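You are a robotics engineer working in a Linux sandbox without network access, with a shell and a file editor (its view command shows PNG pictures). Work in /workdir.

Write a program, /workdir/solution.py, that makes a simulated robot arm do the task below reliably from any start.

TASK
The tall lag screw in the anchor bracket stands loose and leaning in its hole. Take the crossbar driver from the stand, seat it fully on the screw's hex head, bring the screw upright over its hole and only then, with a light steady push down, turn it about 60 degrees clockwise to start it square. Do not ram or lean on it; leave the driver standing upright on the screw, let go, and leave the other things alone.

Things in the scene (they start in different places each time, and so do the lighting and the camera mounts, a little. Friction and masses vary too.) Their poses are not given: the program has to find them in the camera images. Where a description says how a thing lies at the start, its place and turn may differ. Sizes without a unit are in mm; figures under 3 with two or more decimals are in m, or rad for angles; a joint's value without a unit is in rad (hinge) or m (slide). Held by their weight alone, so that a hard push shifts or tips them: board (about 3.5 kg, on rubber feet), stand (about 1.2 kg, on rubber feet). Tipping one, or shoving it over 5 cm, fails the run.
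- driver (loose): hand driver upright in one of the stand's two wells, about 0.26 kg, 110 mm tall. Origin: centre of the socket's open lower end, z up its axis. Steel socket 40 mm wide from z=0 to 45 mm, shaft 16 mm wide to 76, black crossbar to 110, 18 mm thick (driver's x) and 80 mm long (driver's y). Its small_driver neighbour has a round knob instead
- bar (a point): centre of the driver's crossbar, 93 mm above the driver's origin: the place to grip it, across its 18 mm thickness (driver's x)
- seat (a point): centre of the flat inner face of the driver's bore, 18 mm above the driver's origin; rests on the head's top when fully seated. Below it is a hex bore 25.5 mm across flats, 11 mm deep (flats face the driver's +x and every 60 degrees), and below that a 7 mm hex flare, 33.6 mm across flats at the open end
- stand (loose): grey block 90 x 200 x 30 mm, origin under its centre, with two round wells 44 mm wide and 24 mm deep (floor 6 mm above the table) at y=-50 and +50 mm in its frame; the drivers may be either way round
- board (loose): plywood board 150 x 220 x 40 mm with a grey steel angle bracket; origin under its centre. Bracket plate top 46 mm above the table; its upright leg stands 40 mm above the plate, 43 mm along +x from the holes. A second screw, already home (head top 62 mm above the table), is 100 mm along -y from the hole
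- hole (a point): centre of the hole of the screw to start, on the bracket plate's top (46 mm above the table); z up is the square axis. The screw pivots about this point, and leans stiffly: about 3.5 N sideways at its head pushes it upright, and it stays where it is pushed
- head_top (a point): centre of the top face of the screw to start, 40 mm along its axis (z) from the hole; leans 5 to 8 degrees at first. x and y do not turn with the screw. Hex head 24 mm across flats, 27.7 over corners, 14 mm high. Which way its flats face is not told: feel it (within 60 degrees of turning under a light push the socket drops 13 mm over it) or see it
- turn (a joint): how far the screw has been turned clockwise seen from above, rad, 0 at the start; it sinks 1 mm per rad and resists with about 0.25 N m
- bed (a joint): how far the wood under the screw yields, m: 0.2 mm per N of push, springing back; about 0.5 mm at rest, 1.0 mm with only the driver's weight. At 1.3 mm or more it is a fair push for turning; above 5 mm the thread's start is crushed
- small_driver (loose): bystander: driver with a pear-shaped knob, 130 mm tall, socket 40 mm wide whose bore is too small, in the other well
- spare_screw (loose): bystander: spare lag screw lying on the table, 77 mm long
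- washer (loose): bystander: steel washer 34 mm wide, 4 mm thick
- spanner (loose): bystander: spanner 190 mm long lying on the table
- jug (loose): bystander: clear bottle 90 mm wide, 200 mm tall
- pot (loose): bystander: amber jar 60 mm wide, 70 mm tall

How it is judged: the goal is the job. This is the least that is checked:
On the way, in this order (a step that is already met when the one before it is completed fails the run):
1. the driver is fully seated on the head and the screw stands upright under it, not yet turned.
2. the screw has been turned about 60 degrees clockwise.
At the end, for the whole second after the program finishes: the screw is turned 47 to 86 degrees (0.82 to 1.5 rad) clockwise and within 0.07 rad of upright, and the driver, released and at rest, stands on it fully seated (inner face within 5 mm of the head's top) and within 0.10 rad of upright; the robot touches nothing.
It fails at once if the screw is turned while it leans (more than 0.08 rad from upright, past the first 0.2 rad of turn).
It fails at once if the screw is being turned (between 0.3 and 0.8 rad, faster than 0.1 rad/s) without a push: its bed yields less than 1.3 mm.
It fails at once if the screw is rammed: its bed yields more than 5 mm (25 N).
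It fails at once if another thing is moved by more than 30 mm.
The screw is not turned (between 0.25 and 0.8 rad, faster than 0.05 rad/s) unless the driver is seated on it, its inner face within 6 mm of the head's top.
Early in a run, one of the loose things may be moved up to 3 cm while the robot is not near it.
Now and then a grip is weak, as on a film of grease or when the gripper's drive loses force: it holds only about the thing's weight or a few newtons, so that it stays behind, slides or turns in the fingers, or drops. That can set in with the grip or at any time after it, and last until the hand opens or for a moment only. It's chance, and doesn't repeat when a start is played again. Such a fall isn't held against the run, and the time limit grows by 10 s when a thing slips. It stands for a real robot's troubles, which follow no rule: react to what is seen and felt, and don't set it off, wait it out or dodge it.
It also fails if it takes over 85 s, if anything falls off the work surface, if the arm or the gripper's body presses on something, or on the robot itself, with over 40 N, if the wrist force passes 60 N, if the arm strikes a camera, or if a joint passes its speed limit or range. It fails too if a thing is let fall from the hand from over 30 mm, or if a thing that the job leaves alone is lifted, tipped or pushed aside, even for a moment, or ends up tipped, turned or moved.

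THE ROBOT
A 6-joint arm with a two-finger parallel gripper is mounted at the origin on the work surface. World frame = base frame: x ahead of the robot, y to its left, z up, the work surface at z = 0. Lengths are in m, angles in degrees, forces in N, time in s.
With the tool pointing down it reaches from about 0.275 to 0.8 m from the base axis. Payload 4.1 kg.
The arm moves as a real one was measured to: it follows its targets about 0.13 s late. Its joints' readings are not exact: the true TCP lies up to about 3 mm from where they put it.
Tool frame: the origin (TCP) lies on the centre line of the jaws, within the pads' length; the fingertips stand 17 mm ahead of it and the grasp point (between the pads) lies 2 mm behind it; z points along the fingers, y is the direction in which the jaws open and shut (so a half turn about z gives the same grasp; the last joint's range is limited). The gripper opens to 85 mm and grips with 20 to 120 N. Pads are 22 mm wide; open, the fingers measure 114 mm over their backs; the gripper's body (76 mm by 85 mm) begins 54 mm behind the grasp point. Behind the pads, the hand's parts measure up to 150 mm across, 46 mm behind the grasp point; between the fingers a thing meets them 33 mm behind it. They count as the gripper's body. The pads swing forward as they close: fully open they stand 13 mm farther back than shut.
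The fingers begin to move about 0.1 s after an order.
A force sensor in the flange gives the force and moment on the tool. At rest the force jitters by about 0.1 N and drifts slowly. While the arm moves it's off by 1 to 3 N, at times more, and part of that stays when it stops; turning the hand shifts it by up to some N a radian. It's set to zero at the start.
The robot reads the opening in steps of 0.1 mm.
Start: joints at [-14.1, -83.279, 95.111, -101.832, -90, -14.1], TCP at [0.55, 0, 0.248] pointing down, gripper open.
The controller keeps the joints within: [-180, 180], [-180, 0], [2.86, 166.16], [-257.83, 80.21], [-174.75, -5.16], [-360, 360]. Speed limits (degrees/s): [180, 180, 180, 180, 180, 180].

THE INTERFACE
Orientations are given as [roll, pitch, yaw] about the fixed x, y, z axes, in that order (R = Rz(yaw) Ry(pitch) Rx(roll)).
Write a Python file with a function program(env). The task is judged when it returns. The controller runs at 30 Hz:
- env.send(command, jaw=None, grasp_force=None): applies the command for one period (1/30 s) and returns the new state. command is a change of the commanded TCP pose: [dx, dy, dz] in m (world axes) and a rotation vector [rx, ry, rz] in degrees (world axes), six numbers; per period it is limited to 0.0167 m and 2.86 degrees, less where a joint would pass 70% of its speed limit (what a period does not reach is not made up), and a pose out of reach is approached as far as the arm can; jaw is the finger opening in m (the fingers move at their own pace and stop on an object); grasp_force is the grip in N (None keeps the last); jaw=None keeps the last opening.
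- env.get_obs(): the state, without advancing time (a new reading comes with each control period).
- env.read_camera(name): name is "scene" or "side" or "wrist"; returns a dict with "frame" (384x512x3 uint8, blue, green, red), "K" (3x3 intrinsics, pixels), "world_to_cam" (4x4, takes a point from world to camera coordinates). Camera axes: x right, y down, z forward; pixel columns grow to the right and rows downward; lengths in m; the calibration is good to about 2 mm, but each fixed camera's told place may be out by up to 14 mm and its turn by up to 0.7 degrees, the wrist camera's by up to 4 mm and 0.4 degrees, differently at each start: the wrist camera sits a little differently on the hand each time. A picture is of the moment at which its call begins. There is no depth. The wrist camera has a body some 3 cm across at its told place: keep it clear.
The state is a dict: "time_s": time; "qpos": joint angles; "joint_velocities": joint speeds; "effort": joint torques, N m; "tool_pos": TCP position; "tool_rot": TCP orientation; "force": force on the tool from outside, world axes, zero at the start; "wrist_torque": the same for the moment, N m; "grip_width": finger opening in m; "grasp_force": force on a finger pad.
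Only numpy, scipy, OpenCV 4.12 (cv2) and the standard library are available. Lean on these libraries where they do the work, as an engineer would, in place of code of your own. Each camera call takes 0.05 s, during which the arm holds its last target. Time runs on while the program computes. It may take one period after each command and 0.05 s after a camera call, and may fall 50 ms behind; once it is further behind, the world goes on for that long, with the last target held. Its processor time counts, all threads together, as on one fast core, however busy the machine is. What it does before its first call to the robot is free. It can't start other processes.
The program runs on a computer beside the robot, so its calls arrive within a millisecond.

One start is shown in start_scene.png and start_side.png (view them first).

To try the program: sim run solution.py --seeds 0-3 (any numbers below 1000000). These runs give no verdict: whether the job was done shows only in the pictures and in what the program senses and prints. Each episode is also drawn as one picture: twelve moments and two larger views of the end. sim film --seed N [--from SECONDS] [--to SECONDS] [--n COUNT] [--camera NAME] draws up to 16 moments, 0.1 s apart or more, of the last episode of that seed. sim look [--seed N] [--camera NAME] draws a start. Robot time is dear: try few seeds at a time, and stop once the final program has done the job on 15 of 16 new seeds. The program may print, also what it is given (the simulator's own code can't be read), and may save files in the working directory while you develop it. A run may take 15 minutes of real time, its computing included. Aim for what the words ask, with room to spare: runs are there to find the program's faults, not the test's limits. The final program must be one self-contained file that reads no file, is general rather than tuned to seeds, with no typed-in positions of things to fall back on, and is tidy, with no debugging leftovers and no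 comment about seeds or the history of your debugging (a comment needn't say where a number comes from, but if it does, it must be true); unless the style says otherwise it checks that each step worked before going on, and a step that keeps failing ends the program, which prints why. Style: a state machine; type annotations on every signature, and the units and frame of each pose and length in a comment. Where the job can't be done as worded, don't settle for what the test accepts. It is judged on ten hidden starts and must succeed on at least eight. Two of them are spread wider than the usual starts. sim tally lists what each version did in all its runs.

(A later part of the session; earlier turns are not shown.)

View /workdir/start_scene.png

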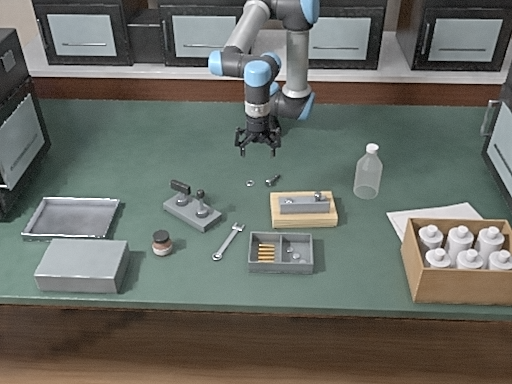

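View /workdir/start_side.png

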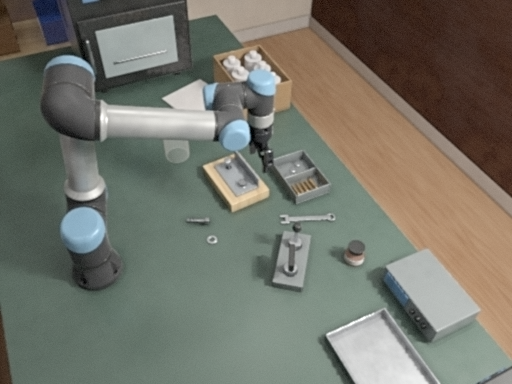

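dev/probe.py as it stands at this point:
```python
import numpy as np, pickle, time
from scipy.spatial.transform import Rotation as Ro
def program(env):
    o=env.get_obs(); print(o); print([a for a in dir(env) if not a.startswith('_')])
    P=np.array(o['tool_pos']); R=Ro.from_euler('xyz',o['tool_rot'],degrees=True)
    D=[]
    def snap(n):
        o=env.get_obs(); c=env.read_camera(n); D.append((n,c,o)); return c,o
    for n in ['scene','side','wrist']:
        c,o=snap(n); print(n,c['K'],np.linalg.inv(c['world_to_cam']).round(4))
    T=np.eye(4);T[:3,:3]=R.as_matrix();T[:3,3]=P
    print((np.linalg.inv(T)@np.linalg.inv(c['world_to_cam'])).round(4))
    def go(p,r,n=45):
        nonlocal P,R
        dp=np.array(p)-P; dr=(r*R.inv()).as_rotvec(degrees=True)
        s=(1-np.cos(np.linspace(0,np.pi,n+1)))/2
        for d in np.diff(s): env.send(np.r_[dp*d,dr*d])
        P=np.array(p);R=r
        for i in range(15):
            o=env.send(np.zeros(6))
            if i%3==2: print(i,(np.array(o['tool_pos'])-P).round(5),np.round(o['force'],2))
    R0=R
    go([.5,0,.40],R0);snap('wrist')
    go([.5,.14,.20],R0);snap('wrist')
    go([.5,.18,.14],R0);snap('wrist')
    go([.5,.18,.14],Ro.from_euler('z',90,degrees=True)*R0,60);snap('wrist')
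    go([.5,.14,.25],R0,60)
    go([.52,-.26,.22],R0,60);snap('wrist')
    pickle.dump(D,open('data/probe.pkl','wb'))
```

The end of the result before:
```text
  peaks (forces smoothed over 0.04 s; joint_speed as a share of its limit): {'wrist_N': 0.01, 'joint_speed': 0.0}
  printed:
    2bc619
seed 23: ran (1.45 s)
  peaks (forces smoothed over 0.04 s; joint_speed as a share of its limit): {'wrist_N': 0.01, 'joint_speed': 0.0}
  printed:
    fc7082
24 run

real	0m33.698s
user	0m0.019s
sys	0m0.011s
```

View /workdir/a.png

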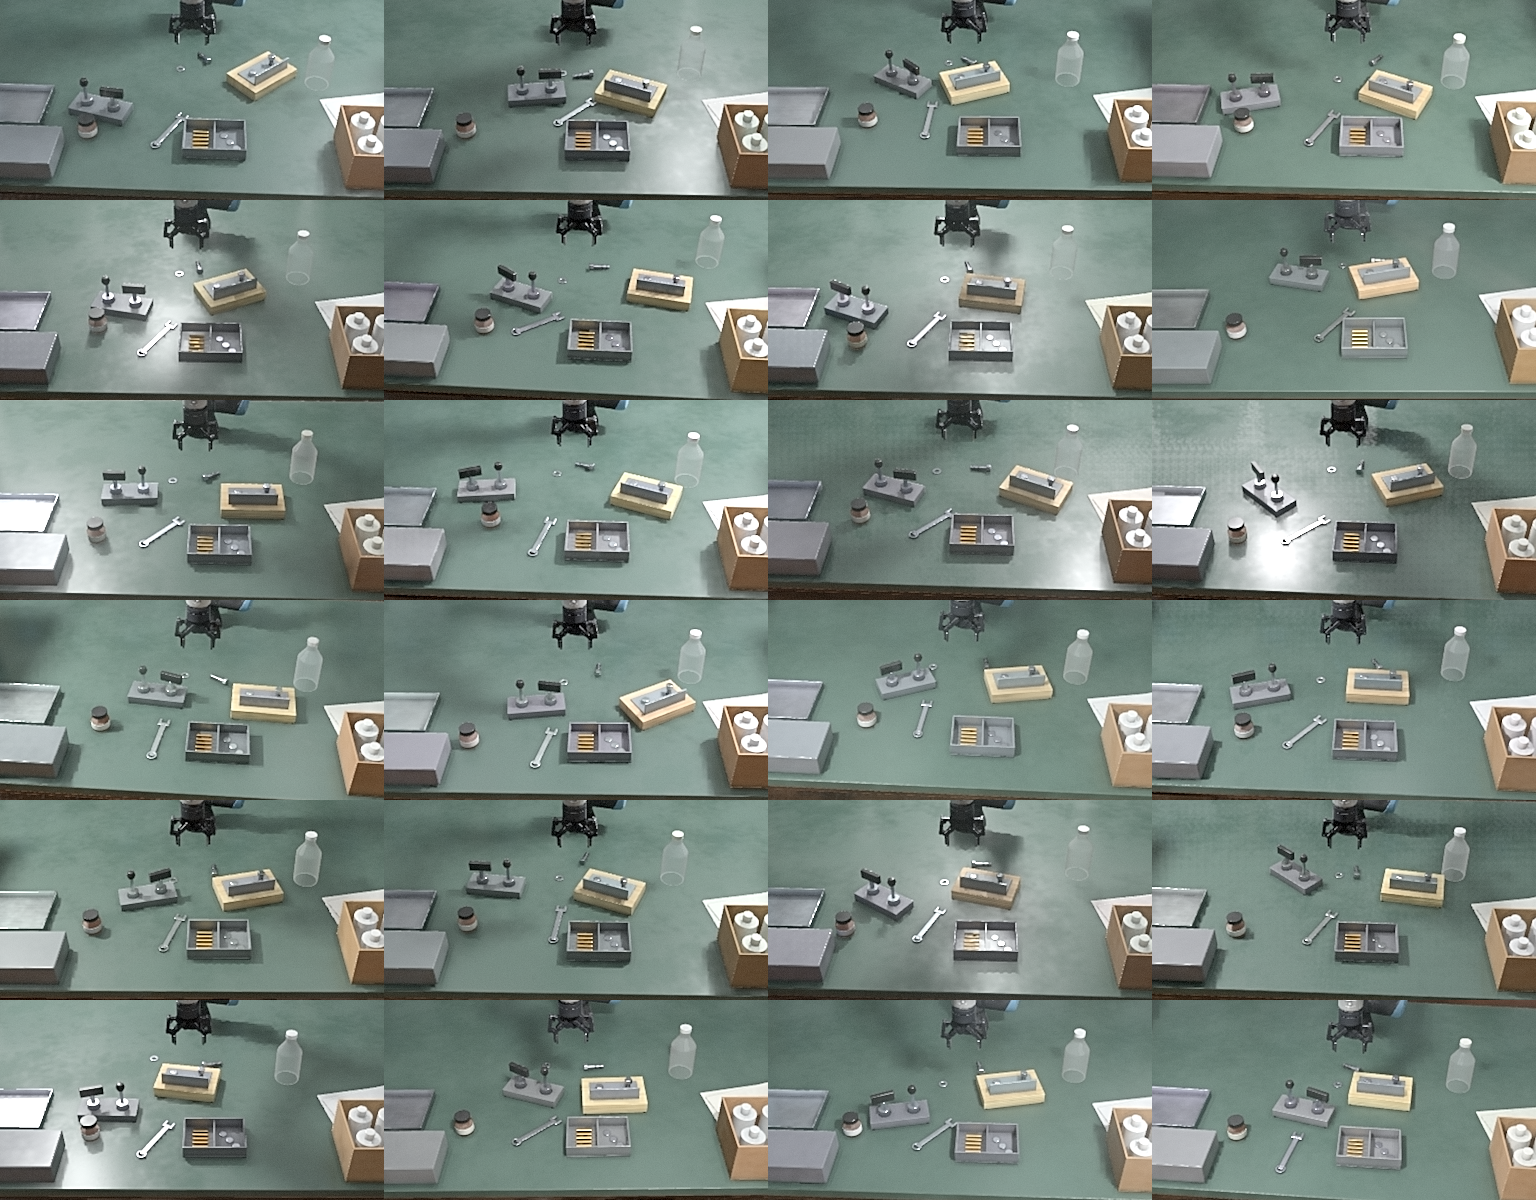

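```bash
cd /workdir; cat > dev/co.py <<'E'
import numpy as np, cv2, pickle, time
def project(K,W,p):
    q=(p@W[:3,:3].T+W[:3,3])@K.T
    return q[...,:2]/q[...,2:]
def ortho(img,K,W,z,org,shape,cell):
    P=K@W[:3]
    H=P@np.array([[cell,0,org[0]],[0,cell,org[1]],[0,0,z],[0,0,1]])
    return cv2.warpPerspective(img,H,shape,flags=cv2.INTER_LINEAR|cv2.WARP_INVERSE_MAP)
def wood(f):
    b,g,r=cv2.split(f.astype(np.float32)); s=b+g+r+30
    return np.clip(((r-b)/s-0.03)/0.04,0,1)*np.clip(((r-g)/s+0.015)/0.015,0,1)
def grey(f):
    b,g,r=cv2.split(cv2.GaussianBlur(f,(3,3),0).astype(np.float32)); s=b+g+r+30
    return np.clip(1-((g-r)/s-0.005)/0.04,0,1)*(1-wood(f))
def dark(f):
    v=f.max(2); bg=cv2.medianBlur(v,31).astype(np.float32)+1
    return np.clip((0.9-v/bg)/0.35,0,1).astype(np.float32)
def rect(size,yaw,cell,n,at=(0,0)):
    a=(np.arange(-n,n+1)*cell); X,Y=np.meshgrid(a,a)
    u=X*np.cos(yaw)+Y*np.sin(yaw)-at[0]; v=-X*np.sin(yaw)+Y*np.cos(yaw)-at[1]
    return (np.clip((size[0]/2-abs(u))/cell+.5,0,1)*np.clip((size[1]/2-abs(v))/cell+.5,0,1)).astype(np.float32)
def ring(size,m,yaw,cell,n):
    i=rect(size,yaw,cell,n); o=rect(np.add(size,2*m),yaw,cell,n)-i
    return i/i.sum()-o/o.sum()
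if __name__=='__main__':
  S=pickle.load(open('data/starts.pkl','rb'));out=[]
  org=(.2,-.6);cell=.006;shape=(110,200);yaws=np.radians(np.arange(-90,90,10))
  for s,D in S.items():
    t=time.process_time()
    sb=0;ss=0
    for n in ['scene','side']:
        c=D[n];f=c['frame'];K=c['K'];W=c['world_to_cam']
        w=ortho(wood(f),K,W,.03,org,shape,cell);g=ortho(grey(f),K,W,.025,org,shape,cell);d=ortho(dark(f),K,W,.105,org,shape,cell)
        d=cv2.dilate(cv2.blur(d,(3,3)),np.ones((3,3)))
        A=[];B=[]
        for y in yaws:
            A.append(cv2.dilate(cv2.filter2D(w,-1,ring((.16,.23),.03,y,cell,30)),np.ones((5,5))))
            e=[cv2.warpAffine(d,np.array([[1,0,-k*np.sin(y)*.05/cell],[0,1,k*np.cos(y)*.05/cell]]),shape) for k in(-1,1)]
            B.append(cv2.dilate(cv2.filter2D(g,-1,ring((.1,.205),.025,y,cell,30))+.5*np.minimum(*e),np.ones((5,5))))
        sb=sb+np.array(A);ss=ss+np.array(B)
    res=[]
    for sc in (sb,ss):
        sc=np.array([cv2.blur(x,(3,3)) for x in sc])
        k,j,i=np.unravel_index(sc.argmax(),sc.shape); m=sc.max(0); v=m.max(); cv2.circle(m,(int(i),int(j)),18,-9,-1)
        res.append((org[0]+i*cell,org[1]+j*cell,yaws[k],v,m.max()))
    print(s,np.round(res,2).tolist(),round(time.process_time()-t,2))
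    c=D['scene'];f=c['frame'].copy()
    for r,sz,z in zip(res,[(.15,.22),(.09,.2)],[.04,.03]):
        q=np.array([[1,1],[1,-1],[-1,-1],[-1,1]])*sz/2;R=np.array([[np.cos(r[2]),-np.sin(r[2])],[np.sin(r[2]),np.cos(r[2])]])
        cv2.polylines(f,[project(c['K'],c['world_to_cam'],np.c_[q@R.T+r[:2],[z]*4]).round().astype(np.int32)],True,(0,0,255))
    out.append(f[110:310,60:444])
  cv2.imwrite('a.png',np.vstack([np.hstack(out[4*i:4*i+4]) for i in range(6)]))
E
python3 dev/co.py
```

View /workdir/a.png

```text
0 [[0.39, 0.24, 0.87, 0.78, 0.56], [0.6, -0.32, -0.35, 1.88, 1.35]] 0.21
1 [[0.52, 0.18, -0.35, 0.63, 0.5], [0.53, -0.14, 0.17, 1.91, 1.38]] 0.15
2 [[0.49, 0.04, 0.35, 0.8, 0.46], [0.47, -0.23, -0.52, 1.83, 1.24]] 0.14
3 [[0.55, 0.15, -0.52, 0.74, 0.44], [0.58, -0.35, 0.17, 1.91, 1.47]] 0.14
4 [[0.48, 0.14, 0.52, 0.83, 0.57], [0.55, -0.24, -0.17, 1.52, 1.18]] 0.14
5 [[0.49, 0.28, -0.17, 0.89, 0.49], [0.54, -0.21, -0.35, 2.01, 1.56]] 0.14
6 [[0.54, 0.11, -0.17, 0.77, 0.44], [0.63, -0.35, -0.35, 1.68, 1.22]] 0.14
7 [[0.45, 0.09, -1.4, 0.78, 0.58], [0.42, -0.18, -0.35, 1.72, 1.15]] 0.14
8 [[0.55, 0.13, -1.4, 0.67, 0.44], [0.51, -0.25, 0.17, 1.6, 1.16]] 0.14
9 [[0.51, 0.24, -0.35, 0.62, 0.5], [0.5, -0.32, 0.17, 2.19, 1.48]] 0.14
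10 [[0.52, 0.25, 1.22, 0.59, 0.52], [0.54, -0.22, -0.35, 1.92, 1.32]] 0.14
11 [[0.46, 0.21, 0.35, 0.82, 0.48], [0.53, -0.28, -0.7, 1.42, 1.31]] 0.14
12 [[0.56, 0.19, -1.57, 0.69, 0.43], [0.53, -0.14, -0.17, 1.49, 1.29]] 0.14
13 [[0.59, 0.23, -1.05, 0.69, 0.45], [0.57, -0.14, 0.17, 2.01, 1.56]] 0.14
14 [[0.49, 0.16, -1.4, 0.66, 0.46], [0.49, -0.2, 0.52, 1.85, 1.13]] 0.15
15 [[0.49, 0.08, -1.57, 0.64, 0.44], [0.54, -0.28, 0.35, 2.22, 1.3]] 0.15
16 [[0.53, 0.14, -1.22, 0.71, 0.46], [0.55, -0.16, 0.17, 1.98, 1.29]] 0.15
17 [[0.51, 0.11, -0.35, 0.6, 0.49], [0.47, -0.3, 0.0, 1.81, 1.38]] 0.15
18 [[0.49, 0.05, 1.4, 0.61, 0.51], [0.57, -0.26, -0.52, 1.97, 1.26]] 0.15
19 [[0.46, 0.23, -0.17, 0.95, 0.51], [0.39, -0.19, -0.7, 2.09, 1.38]] 0.15
20 [[0.49, -0.02, -0.17, 0.69, 0.44], [0.62, -0.29, 0.0, 1.94, 1.24]] 0.15
21 [[0.54, 0.08, -1.57, 0.68, 0.44], [0.51, -0.14, -0.35, 1.82, 1.33]] 0.15
22 [[0.48, 0.17, 0.17, 0.76, 0.59], [0.61, -0.22, 0.17, 1.61, 1.2]] 0.15
23 [[0.46, 0.07, -1.57, 0.65, 0.49], [0.59, -0.14, -0.35, 2.05, 1.15]] 0.15
```

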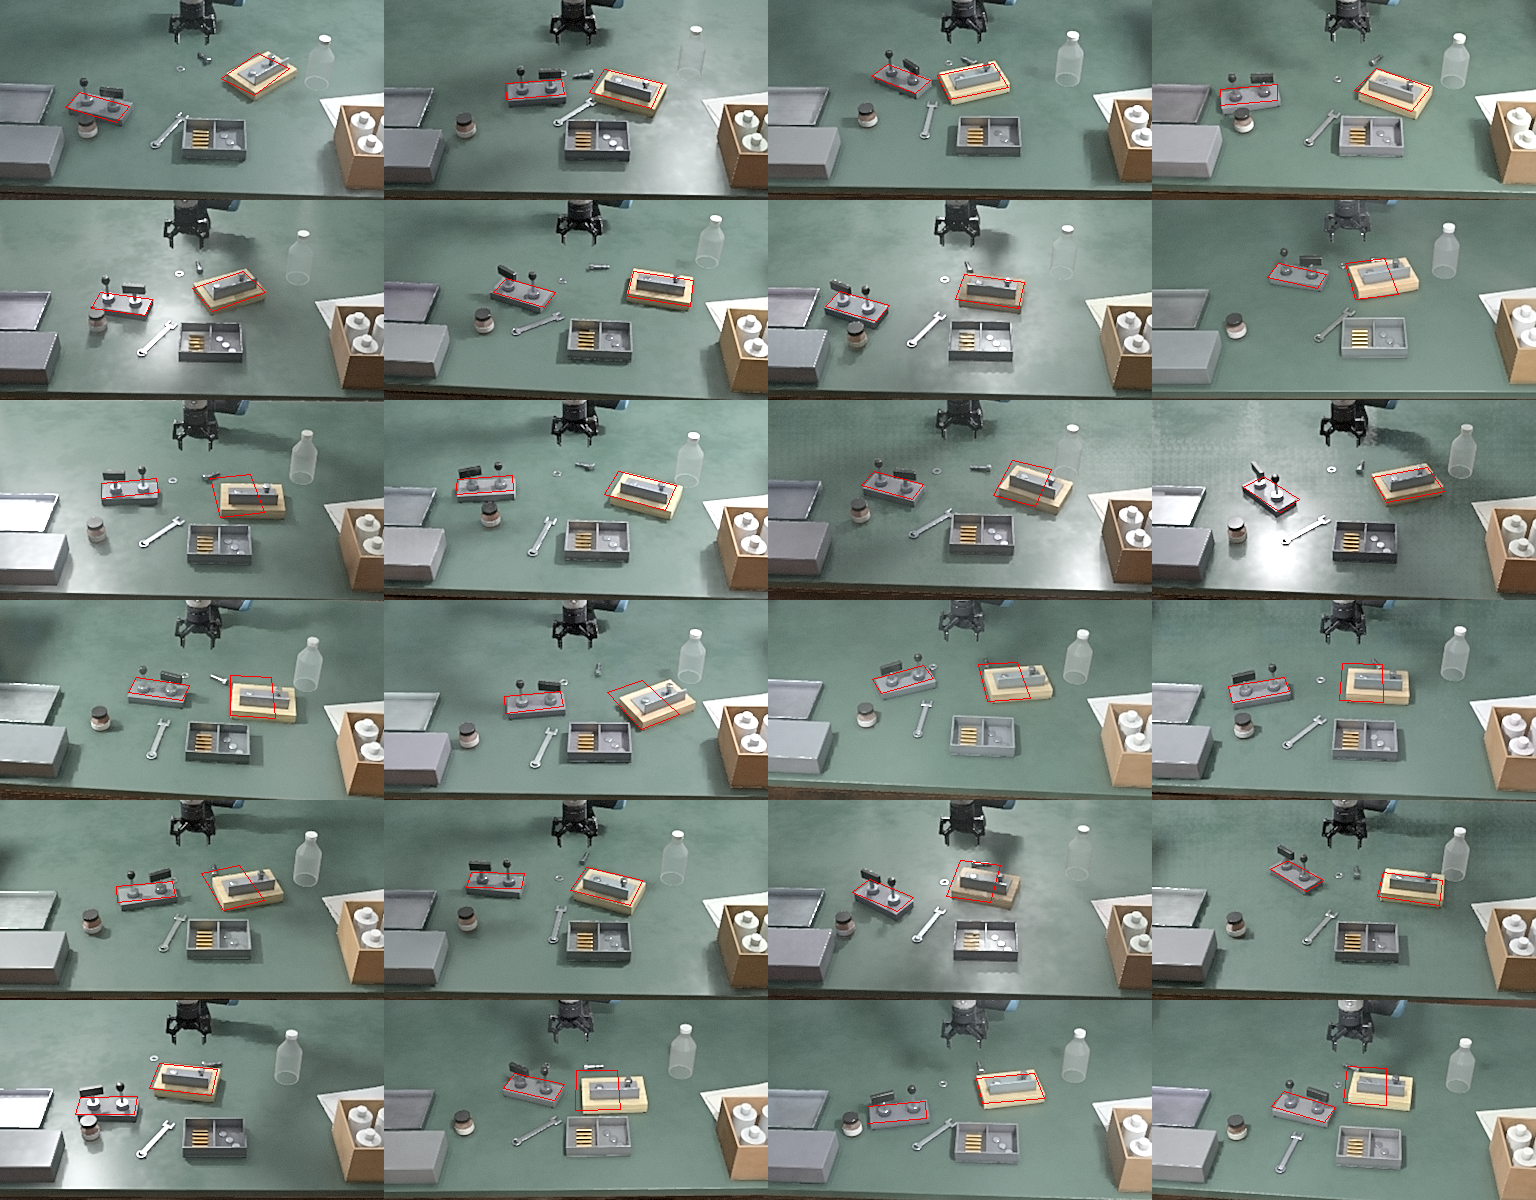

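```bash
cd /workdir; cat > dev/geo.py <<'E'
import sys; sys.path.insert(0,'dev')
from co import *
from scipy.spatial.transform import Rotation as Ro
from scipy.optimize import least_squares
from scipy.ndimage import map_coordinates
D=pickle.load(open('data/probe.pkl','rb'))
out=[]
for n,c,o in D[2:7]:
    T=np.eye(4);T[:3,:3]=Ro.from_euler('xyz',o['tool_rot'],degrees=True).as_matrix();T[:3,3]=o['tool_pos']
    W=c['world_to_cam'];K=c['K'];f=c['frame']
    print((np.linalg.inv(T)@np.linalg.inv(W))[:3,3].round(5))
    def B(p):
        M=np.eye(4);M[:3,:3]=Ro.from_euler('zyx',[p[3],p[4],p[5]]).as_matrix();M[:3,3]=p[:3];return M
    q=np.array([[1,1],[1,-1],[-1,-1],[-1,1],[1,1]])*[.075,.11]
    P=np.vstack([np.linspace(q[i],q[i+1],42)[1:-1] for i in range(4)]);N=np.repeat([[1,0],[0,-1],[-1,0],[0,1]],40,0)
    P=np.c_[P,[.04]*160];N=np.c_[N,[0]*160]
    F=f[...,2].astype(np.float32)-f[...,0]
    p=np.array([.54,.15,0,-.42,0,0])
    for r in (25,10,4,3):
        u=project(K,W@B(p),P);nn=project(K,W@B(p),P+N*.001)-u;nn/=np.linalg.norm(nn,axis=1)[:,None]
        s=np.arange(-r,r+.01,.25);uv=u[:,None]+s[None,:,None]*nn[:,None]
        pr=map_coordinates(cv2.GaussianBlur(F,(0,0),1),[uv[...,1],uv[...,0]],order=3);g=pr[:,:-4]-pr[:,4:]
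        k=g.argmax(1);ok=(g.max(1)>5)&(u[:,0]>5)&(u[:,1]>5)&(u[:,1]<240);t=u+s[k+2][:,None]*nn
        rs=least_squares(lambda p:np.r_[((project(K,W@B(p),P)-t)*nn).sum(1)[ok],p[4:]*(500 if r>5 else 50)],p,loss='cauchy',f_scale=r/8);p=rs.x
    print(p.round(4),np.median(abs(rs.fun)))
    out.append(ortho(f,K,W@B(p),.046,(-.09,-.125),(360,500),.0005))
for im in out:
    for x in range(0,360,20):
        for y in range(10,500,20): im[y,x]=(0,0,255)
    cv2.circle(im,(180,250),2,(255,0,0),-1)
cv2.imwrite('a.png',cv2.resize(np.hstack([out[0],out[2],out[4]]),None,fx=1.6,fy=1.6))
E
python3 dev/geo.py
```

View /workdir/a.png

```text
[ 0.07283  0.00536 -0.12681]
[ 0.5392  0.1649  0.0098 -0.4352  0.079   0.0046] 0.18842026276166368
[ 0.07283  0.00536 -0.12682]
[ 0.5561  0.1601  0.0044 -0.4419  0.0059  0.0022] 0.007742680407147607
[ 0.07282  0.00535 -0.12682]
[ 0.5569  0.161   0.0017 -0.4426  0.0025  0.0033] 0.011458150751270008
[ 0.07283  0.00535 -0.12681]
[ 0.5572  0.1609  0.0016 -0.443   0.0016  0.0021] 0.01488593130947342
[ 0.07283  0.00536 -0.12681]
[ 5.563e-01  1.603e-01  1.500e-03 -4.443e-01 -3.200e-03 -5.000e-04] 0.01730440256097541
```

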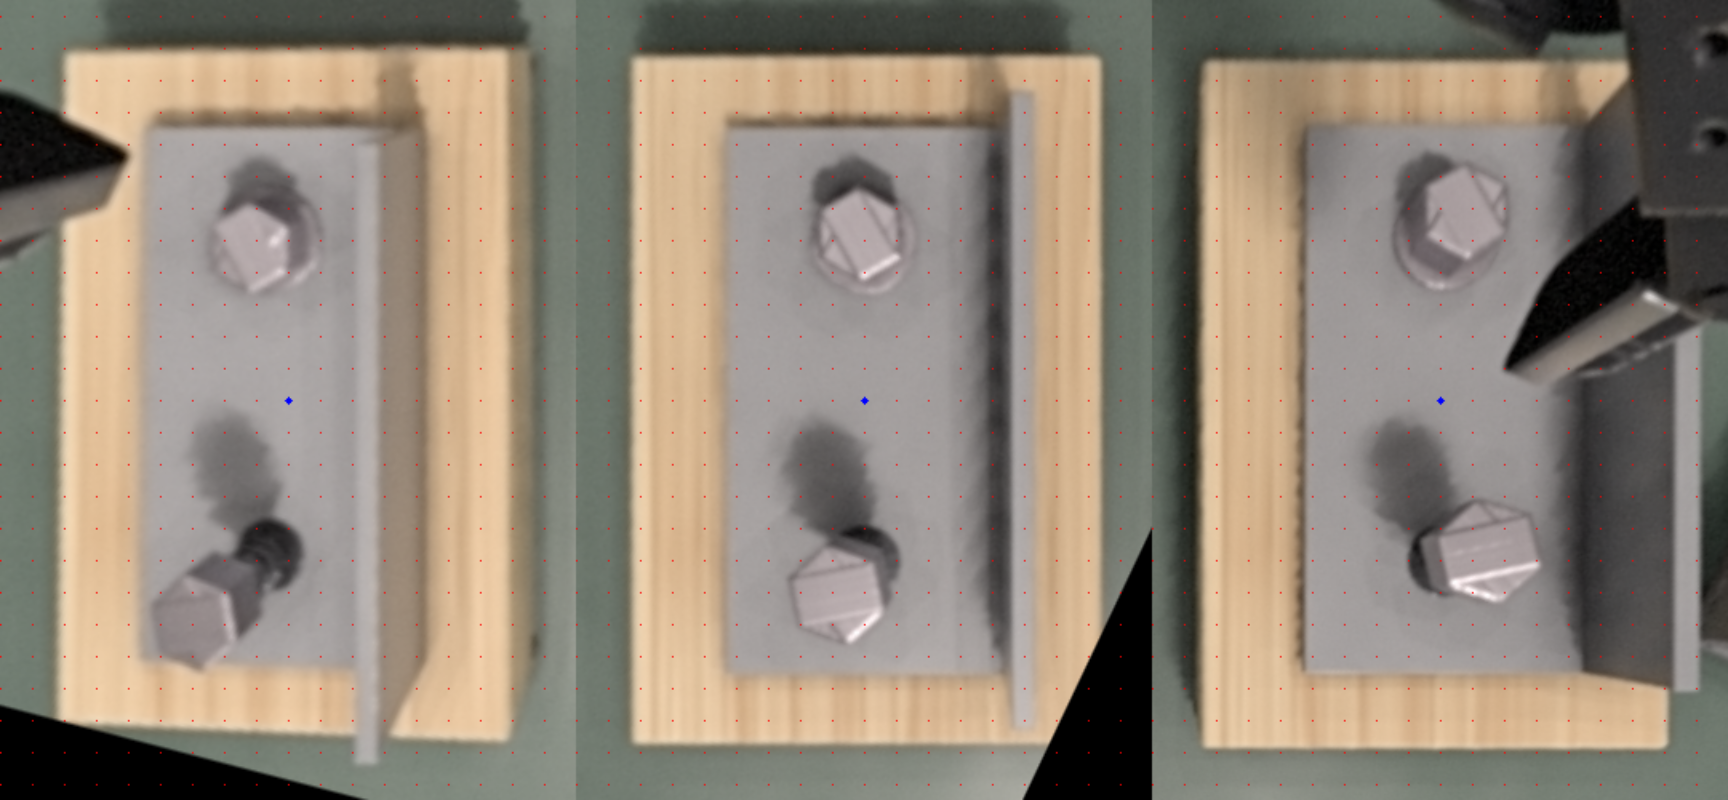

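```bash
cd /workdir; cat > p1.py <<'E'
"""Seat the crossbar driver on the leaning lag screw, right the screw and start it square.

Units are m, rad, N and s. A pose is a 4x4 matrix taking points of the named thing's frame
to the world (robot base) frame, unless its comment names another frame. Frames:
  hand    the tool frame: z along the fingers, y the direction of the jaws
  board   origin under its centre, the bracket's leg on its +x side
  screw   origin at the hole, z along the screw's axis, a flat of the head facing +x
  driver  origin at the socket's open end, z up its axis, y along the crossbar
"""
from __future__ import annotations

from dataclasses import dataclass
from enum import Enum, auto
from itertools import product
from typing import Any, Callable, NamedTuple, Sequence

import cv2
import numpy as np
from scipy.optimize import least_squares, minimize
from scipy.spatial.transform import Rotation

Array = np.ndarray
Vector = Sequence[float] | Array

# ---------------------------------------------------------------------------- geometry


def shift(x: float = 0.0, y: float = 0.0, z: float = 0.0) -> Array:
    """Pure translation, m."""
    pose = np.eye(4)
    pose[:3, 3] = x, y, z
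    return pose


def spin(x: float = 0.0, y: float = 0.0, z: float = 0.0) -> Array:
    """Pure rotation, from a rotation vector in rad."""
    pose = np.eye(4)
    pose[:3, :3] = cv2.Rodrigues(np.array([x, y, z], float))[0]
    return pose


def pose_of(v: Vector) -> Array:
    """Pose from [x, y, z (m), tilt about x, tilt about y, yaw (rad)]."""
    return shift(*v[:3]) @ spin(v[3], v[4]) @ spin(z=v[5])


def vector_of(pose: Array) -> Array:
    """Inverse of pose_of."""
    axis = np.cross([0, 0, 1], pose[:3, 2])
    tilt = axis / np.sinc(lean_of(pose) / np.pi)
    return np.r_[pose[:3, 3], tilt[:2], yaw_of(spin(*-tilt) @ pose)]


def yaw_of(pose: Array) -> float:
    """Heading of a frame's x axis, rad."""
    return float(np.arctan2(pose[1, 0], pose[0, 0]))


def lean_of(pose: Array) -> float:
    """Angle between a frame's z axis and the z axis of the frame it is given in, rad."""
    return float(np.arccos(np.clip(pose[2, 2], -1, 1)))


def wrap(angle: float, period: float = 2 * np.pi) -> float:
    """The equivalent angle nearest to zero, rad."""
    return (angle + period / 2) % period - period / 2


def apply(pose: Array, points: Vector) -> Array:
    """Points (m) of a frame, expressed in the frame its pose is given in."""
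    return np.asarray(points, float) @ pose[:3, :3].T + pose[:3, 3]


def box(low: Vector, high: Vector) -> Array:
    """The eight corners of an axis-aligned box, m."""
    return np.array(list(product(*zip(low, high))))


def hand_down(position: Vector, yaw: float) -> Array:
    """Hand pose pointing straight down; position in m (world), yaw in rad."""
    return shift(*position) @ spin(z=yaw) @ spin(x=np.pi)


# ---------------------------------------------------------------------------- the things

BOARD_SIZE = (0.150, 0.220)             # m, board x and y
BOARD_TOP = 0.040                       # m, board z
PLATE_SIZE = (0.090, 0.170)             # m, board x and y
HOLE = (0.0, 0.050, 0.046)              # m, board frame
LEG_X = 0.0465                          # m, board x of the middle of the bracket's leg
STAND_SIZE = (0.090, 0.200)             # m, stand x and y
STAND_TOP = 0.030                       # m, stand z
WELL_Y, WELL_FLOOR = 0.050, 0.006       # m, stand y and z
HEAD_TOP = 0.040                        # m, screw z
HEAD_RADIUS = 0.01385                   # m, screw axis to a corner of the head
SEAT = 0.018                            # m, driver z of the bore's inner face
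BAR_Z = 0.093                           # m, driver z of the crossbar's centre
BAR = box((-0.009, -0.040, 0.076), (0.009, 0.040, 0.110))     # m, driver frame
HEX = np.pi / 3                         # rad, symmetry of the head and the bore
SEATED = shift(z=HEAD_TOP - SEAT)       # seated driver's pose in the screw frame
# Hand pose in the driver frame with the grasp point at the crossbar's centre.
GRIP = shift(z=BAR_Z - 0.002) @ spin(z=np.pi / 2) @ spin(x=np.pi)

# ---------------------------------------------------------------------------- pictures


@dataclass
class View:
    """One picture and where it was taken from."""
    frame: Array        # blue, green, red
    K: Array            # intrinsics, pixels
    camera: Array       # camera pose as told
    clear: Array        # 1 where the hand does not block the picture

    def matrix(self, fix: Array) -> Array:
        """3x4 world-to-pixel projection; fix is the true camera's pose in the told one's frame."""
        return self.K @ np.linalg.inv(self.camera @ fix)[:3]


def project(matrix: Array, points: Vector) -> Array:
    """Pixels of points (m) under a 3x4 projection."""
    q = np.asarray(points, float) @ matrix[:, :3].T + matrix[:, 3]
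    return q[..., :2] / q[..., 2:]


def sample(image: Array, pixels: Array) -> Array:
    """Image values at an (n, m, 2) array of pixels; zero outside the picture."""
    return cv2.remap(image, pixels.astype(np.float32), None, cv2.INTER_LINEAR)


def hand_mask(shape: tuple[int, ...], matrix: Array, opening: float) -> Array:
    """1 where the gripper does not block the wrist picture; matrix projects hand-frame points."""
    tip = 0.020 - 0.013 * (opening / 0.085) ** 2                # m, hand z
    parts = [box((-0.04, -0.08, -0.09), (0.03, 0.08, -0.055))]  # m, hand frame
    for side in (-1, 1):
        inner = side * (opening / 2 - 0.004)
        parts.append(box((-0.014, inner, -0.04), (0.014, inner + side * 0.018, tip)))
        parts.append(box((-0.02, inner, -0.07), (0.02, inner + side * 0.06, tip - 0.036)))
    mask = np.ones(shape[:2], np.float32)
    for part in parts:
        cv2.fillConvexPoly(mask, cv2.convexHull(project(matrix, part).astype(np.int32)), 0)
    return mask


def woodness(frame: Array) -> Array:
    """0..1: how much each pixel looks like plywood."""
    b, g, r = cv2.split(frame.astype(np.float32))
    total = b + g + r + 30
    return np.clip(((r - b) / total - 0.02) / 0.04, 0, 1) * np.clip((r - g) / total / 0.015 + 1, 0, 1)


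def greyness(frame: Array) -> Array:
    """0..1: how much each pixel is neither green mat nor wood."""
    b, g, r = cv2.split(cv2.GaussianBlur(frame, (3, 3), 0).astype(np.float32))
    return np.clip(1.125 - (g - r) / (b + g + r + 30) / 0.04, 0, 1) * (1 - woodness(frame))


def darkness(frame: Array) -> Array:
    """Minus the logarithm of each pixel's brightness."""
    return -np.log(cv2.cvtColor(frame, cv2.COLOR_BGR2GRAY).astype(np.float32) + 40)


def warmth(frame: Array) -> Array:
    """Red minus blue, which sets plywood off from the mat."""
    return (frame[..., 2].astype(np.float32) - frame[..., 0]) / 100


# ---------------------------------------------------------------------------- rough search


@dataclass
class Grid:
    """A square, top-down map of part of the table."""
    centre: Vector      # m, world x and y
    reach: float        # m, from the centre to each side
    cell: float         # m

    def warp(self, image: Array, matrix: Array, height: float) -> Array:
        """The picture as it falls on the level plane at a height (m, world z)."""
        x, y = np.subtract(self.centre[:2], self.reach)
        plane = np.array([[self.cell, 0, x], [0, self.cell, y], [0, 0, height], [0, 0, 1]])
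        size = round(2 * self.reach / self.cell)
        return cv2.warpPerspective(image, matrix @ plane, (size, size), borderMode=cv2.BORDER_REPLICATE,
                                   flags=cv2.INTER_LINEAR | cv2.WARP_INVERSE_MAP)

    def mean(self, layer: Array, size: Vector, yaw: float, at: Vector = (0, 0)) -> Array:
        """Each cell's mean over a rectangle; size and offset (m) are in axes turned by yaw."""
        n = int((np.hypot(*size) / 2 + np.hypot(*at)) / self.cell) + 1
        y, x = np.mgrid[-n:n + 1, -n:n + 1] * self.cell
        u = x * np.cos(yaw) + y * np.sin(yaw) - at[0]
        v = y * np.cos(yaw) - x * np.sin(yaw) - at[1]
        kernel = (np.clip((size[0] / 2 - abs(u)) / self.cell + 0.5, 0, 1)
                  * np.clip((size[1] / 2 - abs(v)) / self.cell + 0.5, 0, 1))
        return cv2.filter2D(layer, -1, (kernel / kernel.sum()).astype(np.float32))

    def band(self, layer: Array, outer: Vector, inner: Vector, yaw: float) -> Array:
        """Each cell's mean over the band between two rectangles (sizes in m)."""
        big, small = float(np.prod(outer)), float(np.prod(inner))
        return (big * self.mean(layer, outer, yaw) - small * self.mean(layer, inner, yaw)) / (big - small)

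    def peaks(self, scores: Array, yaws: Array, apart: float, count: int) -> list[Array]:
        """The best [x, y (m, world), yaw] in a stack of score maps, at least `apart` m apart."""
        best, found = scores.max(0), []
        for _ in range(count):
            row, col = np.unravel_index(best.argmax(), best.shape)
            place = np.add(self.centre[:2], np.array([col, row]) * self.cell - self.reach)
            found.append(np.r_[place, yaws[scores[:, row, col].argmax()]])
            cv2.circle(best, (int(col), int(row)), round(apart / self.cell), -np.inf, -1)
        return found


def board_scores(grid: Grid, wood: Array, yaws: Array) -> Array:
    """Match of a map of woodness to a wooden rim around a steel plate, for each yaw."""
    around = np.add(BOARD_SIZE, 0.05)
    return np.array([grid.band(wood, BOARD_SIZE, PLATE_SIZE, yaw) - grid.band(wood, around, BOARD_SIZE, yaw)
                     - 0.3 * grid.mean(wood, PLATE_SIZE, yaw) for yaw in yaws])


def survey(views: list[View]) -> tuple[list[Array], list[Array]]:
    """Likely places of the board and of the stand, best first, from the fixed cameras."""
    grid = Grid((0.35, 0.0), 0.56, 0.008)
    yaws = np.radians(np.arange(-90, 90, 15))
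    slack = np.ones((3, 3))     # the fixed cameras disagree by a few cells
    board = stand = 0.0
    for view in views:
        matrix = view.matrix(np.eye(4))
        value = view.frame.max(2)
        spots = np.clip((0.9 - value / (cv2.medianBlur(value, 31) + 1.0)) / 0.35, 0, 1)
        handles = cv2.dilate(grid.warp(cv2.blur(spots.astype(np.float32), (5, 5)), matrix, 0.105), slack)
        grey = grid.warp(greyness(view.frame), matrix, STAND_TOP)
        stands = [grid.mean(grey, STAND_SIZE, yaw) - grid.band(grey, np.add(STAND_SIZE, 0.06), STAND_SIZE, yaw)
                  + 0.5 * np.minimum(*(grid.mean(handles, (0.01, 0.01), yaw, (0, y)) for y in (-WELL_Y, WELL_Y)))
                  for yaw in yaws]
        boards = board_scores(grid, grid.warp(woodness(view.frame), matrix, BOARD_TOP), yaws)
        stand = stand + np.array([cv2.blur(cv2.dilate(s, slack), (3, 3)) for s in stands])
        board = board + np.array([cv2.blur(cv2.dilate(s, slack), (3, 3)) for s in boards])
    rows, cols = np.indices(board.shape[1:]) * grid.cell - grid.reach
    radius = np.hypot(cols + grid.centre[0], rows + grid.centre[1])
    beyond = np.where((radius > 0.28) & (radius < 0.80) & (cols + grid.centre[0] > 0.1), 0, 10)
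    return grid.peaks(board - beyond, yaws, 0.15, 3), grid.peaks(stand - beyond, yaws, 0.12, 3)


def spot_board(view: View, fix: Array, near: Vector) -> Array:
    """Rough board pose, up to a half turn, around a place (m, world) in a wrist picture."""
    grid = Grid(near, 0.20, 0.004)
    yaws = np.radians(np.arange(-90, 90, 5))
    wood = grid.warp(woodness(view.frame), view.matrix(fix), BOARD_TOP)
    x, y, yaw = grid.peaks(board_scores(grid, wood, yaws), yaws, 0.1, 1)[0]
    return shift(x, y) @ spin(z=yaw)


def spot_drivers(view: View, fix: Array, near: Vector, reach: float) -> list[Array]:
    """Rough poses, best first, of a standing driver whose origin is within reach (m) of near."""
    grid = Grid(near, reach + 0.06, 0.003)
    yaws = np.radians(np.arange(-90, 90, 7.5))
    dark = darkness(view.frame) + 0.2 * greyness(view.frame)
    dark = np.where(view.clear > 0, dark, np.median(dark)).astype(np.float32)
    dark = grid.warp(dark, view.matrix(fix), near[2] + BAR_Z + 0.007)
    scores = []
    for yaw in yaws:
        bar = np.min([grid.mean(dark, (0.014, 0.024), yaw, (0, y)) for y in (-0.025, 0, 0.025)], 0)
        beside = [grid.mean(dark, (0.012, 0.070), yaw, (x, 0)) for x in (-0.022, 0.022)]
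        beyond = [grid.mean(dark, (0.016, 0.012), yaw, (0, y)) for y in (-0.052, 0.052)]
        scores.append(bar - 0.5 * np.max(beside + beyond, 0) - 0.5 * np.mean(beside + beyond, 0))
    rows, cols = np.indices(dark.shape) * grid.cell - grid.reach
    scores = np.array(scores) - 10 * (np.hypot(rows, cols) > reach)
    return [shift(x, y, near[2]) @ spin(z=yaw) for x, y, yaw in grid.peaks(scores, yaws, 0.025, 3)]


# ---------------------------------------------------------------------------- edge fitting


class Outline(NamedTuple):
    """Points along a thing's edges, which run anticlockwise around it as the camera sees it."""
    points: Array       # m, the thing's frame
    along: Array        # unit directions, the thing's frame


def outline_of(segments: Sequence[tuple[Array, Array]], step: float) -> Outline:
    """Points about a step (m) apart along segments, clear of their ends."""
    points, along = [np.empty((0, 3))], [np.empty((0, 3))]
    for start, end in segments:
        length = np.linalg.norm(end - start)
        inner = np.linspace(start, end, round(length / step) + 2)[1:-1]
        points.append(inner)
        along.append(np.tile((end - start) / length, (len(inner), 1)))
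    return Outline(np.vstack(points), np.vstack(along))


def board_outline(matrix: Array) -> Outline:
    """The edges of the board's top that stand against the mat; matrix projects board points."""
    eye = np.linalg.solve(matrix[:, :3], -matrix[:, 3])
    corners = np.c_[np.array([[1, -1], [1, 1], [-1, 1], [-1, -1]]) * BOARD_SIZE / 2, np.full(4, BOARD_TOP)]
    edges = zip(corners, np.roll(corners, -1, 0))
    return outline_of([(a, b) for a, b in edges if np.cross(b - a, eye - a)[2] > 0], 0.006)


def bar_outline(matrix: Array) -> Outline:
    """The crossbar's silhouette; matrix projects driver points."""
    order = cv2.convexHull(project(matrix, BAR).astype(np.float32), clockwise=True, returnPoints=False)
    corners = BAR[order.ravel()]
    return outline_of(list(zip(corners, np.roll(corners, -1, 0))), 0.003)


def normals(matrix: Array, outline: Outline) -> tuple[Array, Array]:
    """An outline's pixels and the outward unit normals there."""
    pixels = project(matrix, outline.points)
    along = project(matrix, outline.points + 1e-4 * outline.along) - pixels
    return pixels, along[..., ::-1] * [-1, 1] / np.linalg.norm(along, axis=-1, keepdims=True)


def find_edges(image: Array, pixels: Array, outward: Array, span: float) -> tuple[Array, Array]:
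    """Offsets (pixels) and strengths of the steepest outward fall within a span along normals."""
    steps = np.arange(-span - 1, span + 1.01, 0.5)
    profile = sample(image, pixels[:, None] + steps[:, None] * outward[:, None])
    fall = profile[:, :-2] - profile[:, 2:]
    k = fall[:, 1:-1].argmax(1) + 1
    left, peak, right = (fall[np.arange(len(k)), k + d] for d in (-1, 0, 1))
    between = np.clip(0.5 * (right - left) / np.maximum(2 * peak - left - right, 1e-6), -1, 1)
    return steps[k + 1] + 0.5 * between, peak


def fit_outline(views: list[View], channel: Callable[[Array], Array], shape: Callable[[Array], Outline],
                matrix: Callable[[Array, View], Array], start: Array, spread: Vector,
                spans: Vector) -> tuple[Array, float]:
    """Fit parameters so that a shape's outline lies on the edges in several pictures.

    matrix(parameters, view) projects the shape's points; spread is how far each parameter may
    be from start; spans are the shrinking search distances in pixels. Also returns the share
    of the outline that was found, in the picture in which that share is least.
    """
    images = [cv2.GaussianBlur(channel(view.frame), (0, 0), 0.8) for view in views]
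    spread, scaled = np.asarray(spread), np.zeros(len(start))
    matches: list[tuple[View, Array, Array, Array, int]] = []

    def misses(x: Array) -> list[Array]:
        return [np.sum((project(matrix(start + x * spread, view), points) - found) * outward, 1)
                for view, points, found, outward, _ in matches]

    for span in spans:
        matches.clear()
        for view, image in zip(views, images):
            now = matrix(start + scaled * spread, view)
            outline = shape(now)
            if len(outline.points) == 0:
                return start, 0.0
            pixels, outward = normals(now, outline)
            offset, strength = find_edges(image, pixels, outward, span)
            ends = pixels[:, None] + np.array([-span - 2, span + 2])[:, None] * outward[:, None]
            seen = sample(view.clear, ends).min(1) > 0.99
            good = seen & (strength > 0.015)
            matches.append((view, outline.points[good], (pixels + offset[:, None] * outward)[good],
                            outward[good], max(int(seen.sum()), 20)))
        scaled = least_squares(lambda x: np.concatenate([*misses(x), 0.5 * x]), scaled, loss="soft_l1",
                               f_scale=max(0.3, span / 10), max_nfev=6).x
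    share = min(np.sum(abs(miss) < 1.2) / match[4] for miss, match in zip(misses(scaled), matches))
    return start + scaled * spread, float(share)


def fit_board(views: list[View], fix: Array, guess: Array) -> tuple[Array, float]:
    """The board's pose, moved on the table from a guess, and the share of its outline found."""
    def moved(p: Array) -> Array:
        return guess @ shift(*p[:3]) @ spin(z=p[3])

    p, share = fit_outline(views, warmth, board_outline, lambda p, view: view.matrix(fix) @ moved(p),
                           np.zeros(4), [0.02, 0.02, 0.002, 0.1], [14, 6, 3])
    return moved(p), share


def face_leg(view: View, fix: Array, board: Array) -> Array:
    """Of a board pose and its half turn, the one that has the bracket's leg on its +x side."""
    strips = np.array([[(x, y, BOARD_TOP + 0.003) for y in np.linspace(-0.07, 0.07, 30)] for x in (LEG_X, -LEG_X)])
    ahead, behind = sample(woodness(view.frame), project(view.matrix(fix) @ board, strips)).mean(1)
    return board if ahead <= behind else board @ spin(z=np.pi)


def calibrate(views: list[View], guess: Array) -> tuple[Array, Array, float]:
    """Board pose, wrist camera fix and share of the outline found, from views at several yaws."""
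    def matrix(p: Array, view: View) -> Array:
        return view.matrix(pose_of(p[6:])) @ pose_of(p[:6])

    start = np.r_[guess[:2, 3], 0, 0, 0, yaw_of(guess), np.zeros(6)]
    spread = [0.02, 0.02, 0.002, 0.003, 0.003, 0.1, 0.003, 0.003, 0.003, 0.005, 0.005, 0.005]
    p, share = fit_outline(views, warmth, board_outline, matrix, start, spread, [14, 5, 2.5])
    return pose_of(p[:6]), pose_of(p[6:]), share


def fit_driver(views: list[View], fix: Array, guess: Array, spread: Vector) -> tuple[Array, float]:
    """The driver's pose and the share of the crossbar's outline found.

    spread is how far it may be from the guess, in its own frame and in the order of pose_of.
    """
    p, share = fit_outline(views, darkness, bar_outline, lambda p, view: view.matrix(fix) @ guess @ pose_of(p),
                           np.zeros(6), spread, [10, 6, 3, 2])
    return guess @ pose_of(p), share


def fit_screw(views: list[View], fix: Array, hole: Array) -> tuple[Array, float]:
    """The screw's pose in the hole's frame, and how clearly (0..1) its head's top was seen."""
    angles = HEX * (np.arange(7) + 0.5)
    corners = np.c_[HEAD_RADIUS * np.cos(angles), HEAD_RADIUS * np.sin(angles), np.full(7, HEAD_TOP)]
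    rim = outline_of(list(zip(corners, corners[1:])), 0.0025)
    images = [cv2.GaussianBlur(darkness(view.frame), (0, 0), 0.7) for view in views]

    def clarity(tries: Array) -> Array:
        turns = (Rotation.from_rotvec(tries * [1, 1, 0]) * Rotation.from_rotvec(tries * [0, 0, 1])).as_matrix()
        rims = Outline(rim.points @ turns.transpose(0, 2, 1), rim.along @ turns.transpose(0, 2, 1))
        total = 0.0
        for view, image in zip(views, images):
            pixels, outward = normals(view.matrix(fix) @ hole, rims)
            inside, on, outside = (sample(image, pixels + d * outward) for d in (-1.5, 0, 1.5))
            sides = [(a - b).reshape(len(tries), 6, -1).mean(2) for a, b in ((inside, on), (on, outside))]
            total = total + np.tanh((abs(sides[0]) + abs(sides[1])) / 0.15).mean(1)
        return total / len(views)

    tilts = [t for t in product(np.arange(-0.2, 0.201, 0.025), repeat=2) if np.hypot(*t) < 0.21]
    tries = np.array([(*tilt, yaw) for tilt in tilts for yaw in np.arange(0, HEX, HEX / 10)])
    start = tries[clarity(tries).argmax()]
    best = minimize(lambda p: -clarity(p[None])[0], start, method="Nelder-Mead",
                    options={"initial_simplex": start + np.diag([0.015, 0.015, 0.06, 0])[:, :3], "maxfev": 50})
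    return pose_of([0, 0, 0, *best.x]), -float(best.fun)


# ---------------------------------------------------------------------------- the arm

PERIOD = 1 / 30         # s
OPEN = 0.085            # m, jaw opening


class Arm:
    """Smooth moves, force readings and pictures on top of the controller."""

    def __init__(self, env: Any) -> None:
        self.env = env
        self.state = env.get_obs()
        self.target = self.pose()       # commanded hand pose
        self.zero = np.zeros(6)         # N and N m, world axes: the reading that counts as no load

    def pose(self) -> Array:
        """The hand's pose as the joints read it."""
        pose = shift(*self.state["tool_pos"])
        pose[:3, :3] = Rotation.from_euler("xyz", self.state["tool_rot"], degrees=True).as_matrix()
        return pose

    def load(self) -> Array:
        """Force (N) and moment (N m) on the hand since the last tare, world axes."""
        return np.r_[self.state["force"], self.state["wrist_torque"]] - self.zero

    def step(self, target: Array, jaw: float | None = None, force: float | None = None) -> None:
        """Command a hand pose for one period; jaw in m, force in N."""
        turn = Rotation.from_matrix(target[:3, :3] @ self.target[:3, :3].T).as_rotvec(degrees=True)
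        self.state = self.env.send(np.r_[target[:3, 3] - self.target[:3, 3], turn], jaw=jaw, grasp_force=force)
        self.target = target

    def hold(self, seconds: float) -> Array:
        """Stay put; returns the mean load."""
        loads = []
        for _ in range(max(1, round(seconds / PERIOD))):
            self.step(self.target)
            loads.append(self.load())
        return np.mean(loads, 0)

    def tare(self) -> None:
        """Take the present load as zero."""
        self.zero = self.zero + self.hold(0.2)

    def path(self, goal: Array, speed: float, turn_speed: float = 1.35) -> list[Array]:
        """Hand poses, one per period, easing to a goal; peak speeds in m/s and rad/s."""
        start = self.target
        travel = goal[:3, 3] - start[:3, 3]
        turn = Rotation.from_matrix(goal[:3, :3] @ start[:3, :3].T).as_rotvec()
        distance = np.linalg.norm(travel)
        seconds = np.pi / 2 * max(distance / speed, np.linalg.norm(turn) / turn_speed, np.sqrt(distance), 0.1)
        poses = []
        for s in 0.5 - 0.5 * np.cos(np.linspace(0, np.pi, int(seconds / PERIOD) + 2)[1:]):
            pose = spin(*(s * turn)) @ start
            pose[:3, 3] = start[:3, 3] + s * travel
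            poses.append(pose)
        return poses

    def move(self, goal: Array, speed: float = 0.35, jaw: float | None = None) -> None:
        """Ease along a straight line to a hand pose; peak speed in m/s, jaw in m."""
        for pose in self.path(goal, speed):
            self.step(pose, jaw)

    def settle(self) -> None:
        """In free air: let the arm come to rest, and make up what the controller left out."""
        self.hold(0.3)
        goal, reached = self.target, self.pose()
        if np.abs(goal - reached)[:3, 3].max() > 0.001 or np.abs(goal - reached)[:3, :3].max() > 0.01:
            self.hold(0.3)
            self.target = self.pose()
            self.move(goal, 0.1)
            self.hold(0.5)
            self.target = self.pose()

    def set_jaw(self, opening: float, force: float | None = None) -> float:
        """Drive the fingers until they stop; returns their opening, m."""
        self.step(self.target, opening, force)
        self.hold(0.2)
        for _ in range(15):
            before = self.state["grip_width"]
            self.hold(0.1)
            if abs(self.state["grip_width"] - before) < 0.0003:
                break
        return self.state["grip_width"]

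    def look(self, name: str = "wrist") -> View:
        """Take a picture."""
        self.state = self.env.get_obs()
        shot = self.env.read_camera(name)
        frame, K, to_camera = shot["frame"], np.asarray(shot["K"]), np.asarray(shot["world_to_cam"])
        clear = np.ones(frame.shape[:2], np.float32)
        if name == "wrist":
            clear = hand_mask(frame.shape, K @ (to_camera @ self.pose())[:3], self.state["grip_width"])
        return View(frame, K, np.linalg.inv(to_camera), clear)

    def look_from(self, hand: Array) -> View:
        """Take a wrist picture from a hand pose."""
        self.move(hand)
        self.settle()
        return self.look()
E
cat > dev/rec.py <<'E'
import pickle, hashlib, numpy as np
class Rec:
    def __init__(s,env): s.env=env; s.shots=[]; s.log=[]; s.h=None
    def get_obs(s): return s.env.get_obs()
    def send(s,c,jaw=None,grasp_force=None):
        o=s.env.send(c,jaw=jaw,grasp_force=grasp_force); s.log.append(o); return o
    def read_camera(s,n):
        o=s.env.get_obs(); c=s.env.read_camera(n); s.shots.append((n,c,o))
        if s.h is None: s.h=hashlib.md5(c['K'].tobytes()+c['world_to_cam'].tobytes()).hexdigest()[:6]
        return c
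    def save(s,tag,extra=None):
        pickle.dump((s.shots,s.log,extra),open(f'data/{tag}_{s.h}.pkl','wb')); print('saved',s.h)
E
cat > dev/t1.py <<'E'
def program(env):
    env=Rec(env)
    try: run(env)
    finally: env.save('t1')
def run(env):
    a=Arm(env); I=np.eye(4); np.set_printoptions(precision=4,suppress=True)
    T=lambda:round(env.get_obs()['time_s'],2)
    B,S=survey([a.look('scene'),a.look('side')]); print(T(),B[0],S[0])
    v=a.look_from(hand_down([B[0][0]-.04,B[0][1],.26],0))
    b,sh=fit_board([v],I,spot_board(v,I,B[0])); b=face_leg(v,I,b); print(T(),vector_of(b),sh)
    h=apply(b,HOLE); V=[v]
    for y in (-1.3,0,1.3): V.append(a.look_from(hand_down([h[0],h[1],.165],y)))
    print(T()); b,fix,sh=calibrate(V,b); print(T(),vector_of(b),vector_of(fix),sh)
    hole=b@shift(*HOLE); sc,cl=fit_screw(V[1:],fix,hole); print(T(),vector_of(sc),np.degrees(lean_of(sc)),cl)
    a.move(shift(z=.08)@a.target)
    v=a.look_from(hand_down([S[0][0]-.05,S[0][1],.25],0))
    d=spot_drivers(v,fix,[*S[0][:2],WELL_FLOOR],.11)[0]; sp=[.01,.01,.002,.002,.002,.1]
    d,sh=fit_driver([v],fix,d,sp); print(T(),vector_of(d),sh)
    if abs(yaw_of(d@GRIP))>np.pi/2: d=d@spin(z=np.pi)
    g=hand_down(apply(d,[0,0,.165]),yaw_of(d@GRIP))
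    V=[a.look_from(g@shift(-.06)),a.look_from(g)]
    d,sh=fit_driver(V,fix,d,sp); print(T(),vector_of(d),sh)
    a.move(d@GRIP,.15,jaw=.05); a.settle(); a.tare(); print(a.set_jaw(0,100),a.hold(.2)); a.look()
    a.move(shift(z=.1)@a.target,.15); a.settle(); print(T(),a.hold(.2),a.state['grip_width'],a.state['grasp_force']); a.look()
    a.look_from(hand_down([h[0],h[1],.2],0)); print(T(),a.hold(.2))
E
cat p1.py dev/rec.py dev/t1.py > dev/run.py; time sim run dev/run.py --seeds 0,4,11
```

```text
seed 0: ran (22.84 s, 0.57 s of it while the program computed)
  peaks (forces smoothed over 0.04 s; joint_speed as a share of its limit): {'wrist_N': 6.22, 'joint_speed': 0.45}
  printed:
    0.35 [0.39   0.24   0.7854] [ 0.598  -0.312  -0.2618]
    2.29 [0.4094 0.2522 0.0014 0.     0.     0.7529] 1.0
    7.94
    8.0 [ 0.4038  0.2407  0.0001 -0.0018  0.0002  0.7415] [0.0037 0.0085 0.0027 0.0082 0.0169 0.0166] 0.00980392156862745
    8.0 [ 0.      0.      0.      0.0025 -0.076   0.2557] 4.359346889732059 0.4205894470214844
    11.76 [ 0.6303 -0.2703 -0.0022 -0.0003 -0.0004 -0.1253] 0.9886363636363636
    14.56 [ 0.6285 -0.2704 -0.0006 -0.0003  0.     -0.1252] 0.43902439024390244
    0.01702 [ 0.9457 -0.1334 -0.5765 -0.0548 -0.3099 -0.0074]
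    17.98 [ 0.0537  0.7452 -2.9101 -0.0014  0.0057 -0.0054] 0.01702 95.57919544167817
    21.34 [ 6.3558  4.1669 -1.9479  0.15   -0.2014 -0.0601]
    saved 524700
seed 4: ran (20.42 s, 0.62 s of it while the program computed)
  peaks (forces smoothed over 0.04 s; joint_speed as a share of its limit): {'wrist_N': 2.98, 'joint_speed': 0.59}
  printed:
    0.36 [0.462  0.128  0.5236] [ 0.55   -0.24   -0.2618]
    1.7 [ 0.4908  0.1481 -0.0025  0.      0.      0.4632] 1.0
    7.35
    7.4 [ 0.5021  0.1531 -0.0009  0.      0.      0.4628] [ 0.0006  0.0012 -0.0018  0.0011 -0.      0.0012] 0.40540540540540543
    7.45 [0.     0.     0.     0.1773 0.0627 0.2954] 10.776307232257926 0.3196714222431183
    10.33 [ 0.5864 -0.1765 -0.0076  0.0003  0.0024 -0.0754] 0.9545454545454546
    13.2 [ 0.5854 -0.1838 -0.005   0.0001  0.0018 -0.0773] 0.8243243243243243
    0.016871999999999998 [ 0.3739  0.2645  1.8692  0.0304 -0.0989  0.0085]
    16.52 [-0.1656 -0.4155 -2.8889 -0.0181  0.0094 -0.0032] 0.016871999999999998 97.40299344062805
    18.92 [-4.0732  0.1951 -2.4064  0.0113  0.1346 -0.043 ]
    saved 22db51
seed 11: stopped at 14.62 s: the arm or the gripper's body pressed on something with over 40 N (gripper body on driver_c14) (14.62 s, 0.63 s of it while the program computed)
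  peaks (forces smoothed over 0.04 s; joint_speed as a share of its limit): {'wrist_N': 3.62, 'joint_speed': 0.45}
  printed:
    0.35 [0.438  0.208  0.2618] [ 0.534  -0.272  -0.7854]
    2.02 [ 0.4483  0.2236 -0.0008  0.      0.      0.3774] 1.0
    7.67
    7.74 [ 0.4525  0.224  -0.0003 -0.0018 -0.0004  0.3478] [ 0.0022 -0.0018 -0.0015  0.004  -0.0134  0.0264] 0.4766355140186916
    7.79 [ 0.      0.      0.     -0.1207 -0.1164  0.4731] 9.60768641444768 0.3085134029388428
    11.18 [ 0.5415 -0.2965 -0.004   0.001   0.0005 -1.4318] 0.36363636363636365
    12.78 [ 0.5442 -0.2964 -0.0228  0.0008  0.0005 -1.4858] 0.12121212121212122
    saved be1dee
seed 0 drawn, picture: /workdir/pics/film_28_0.png
seed 4 drawn, picture: /workdir/pics/film_28_4.png
seed 11 drawn, picture: /workdir/pics/film_28_11.png
3 run

real	0m36.484s
user	0m0.018s
sys	0m0.011s
```

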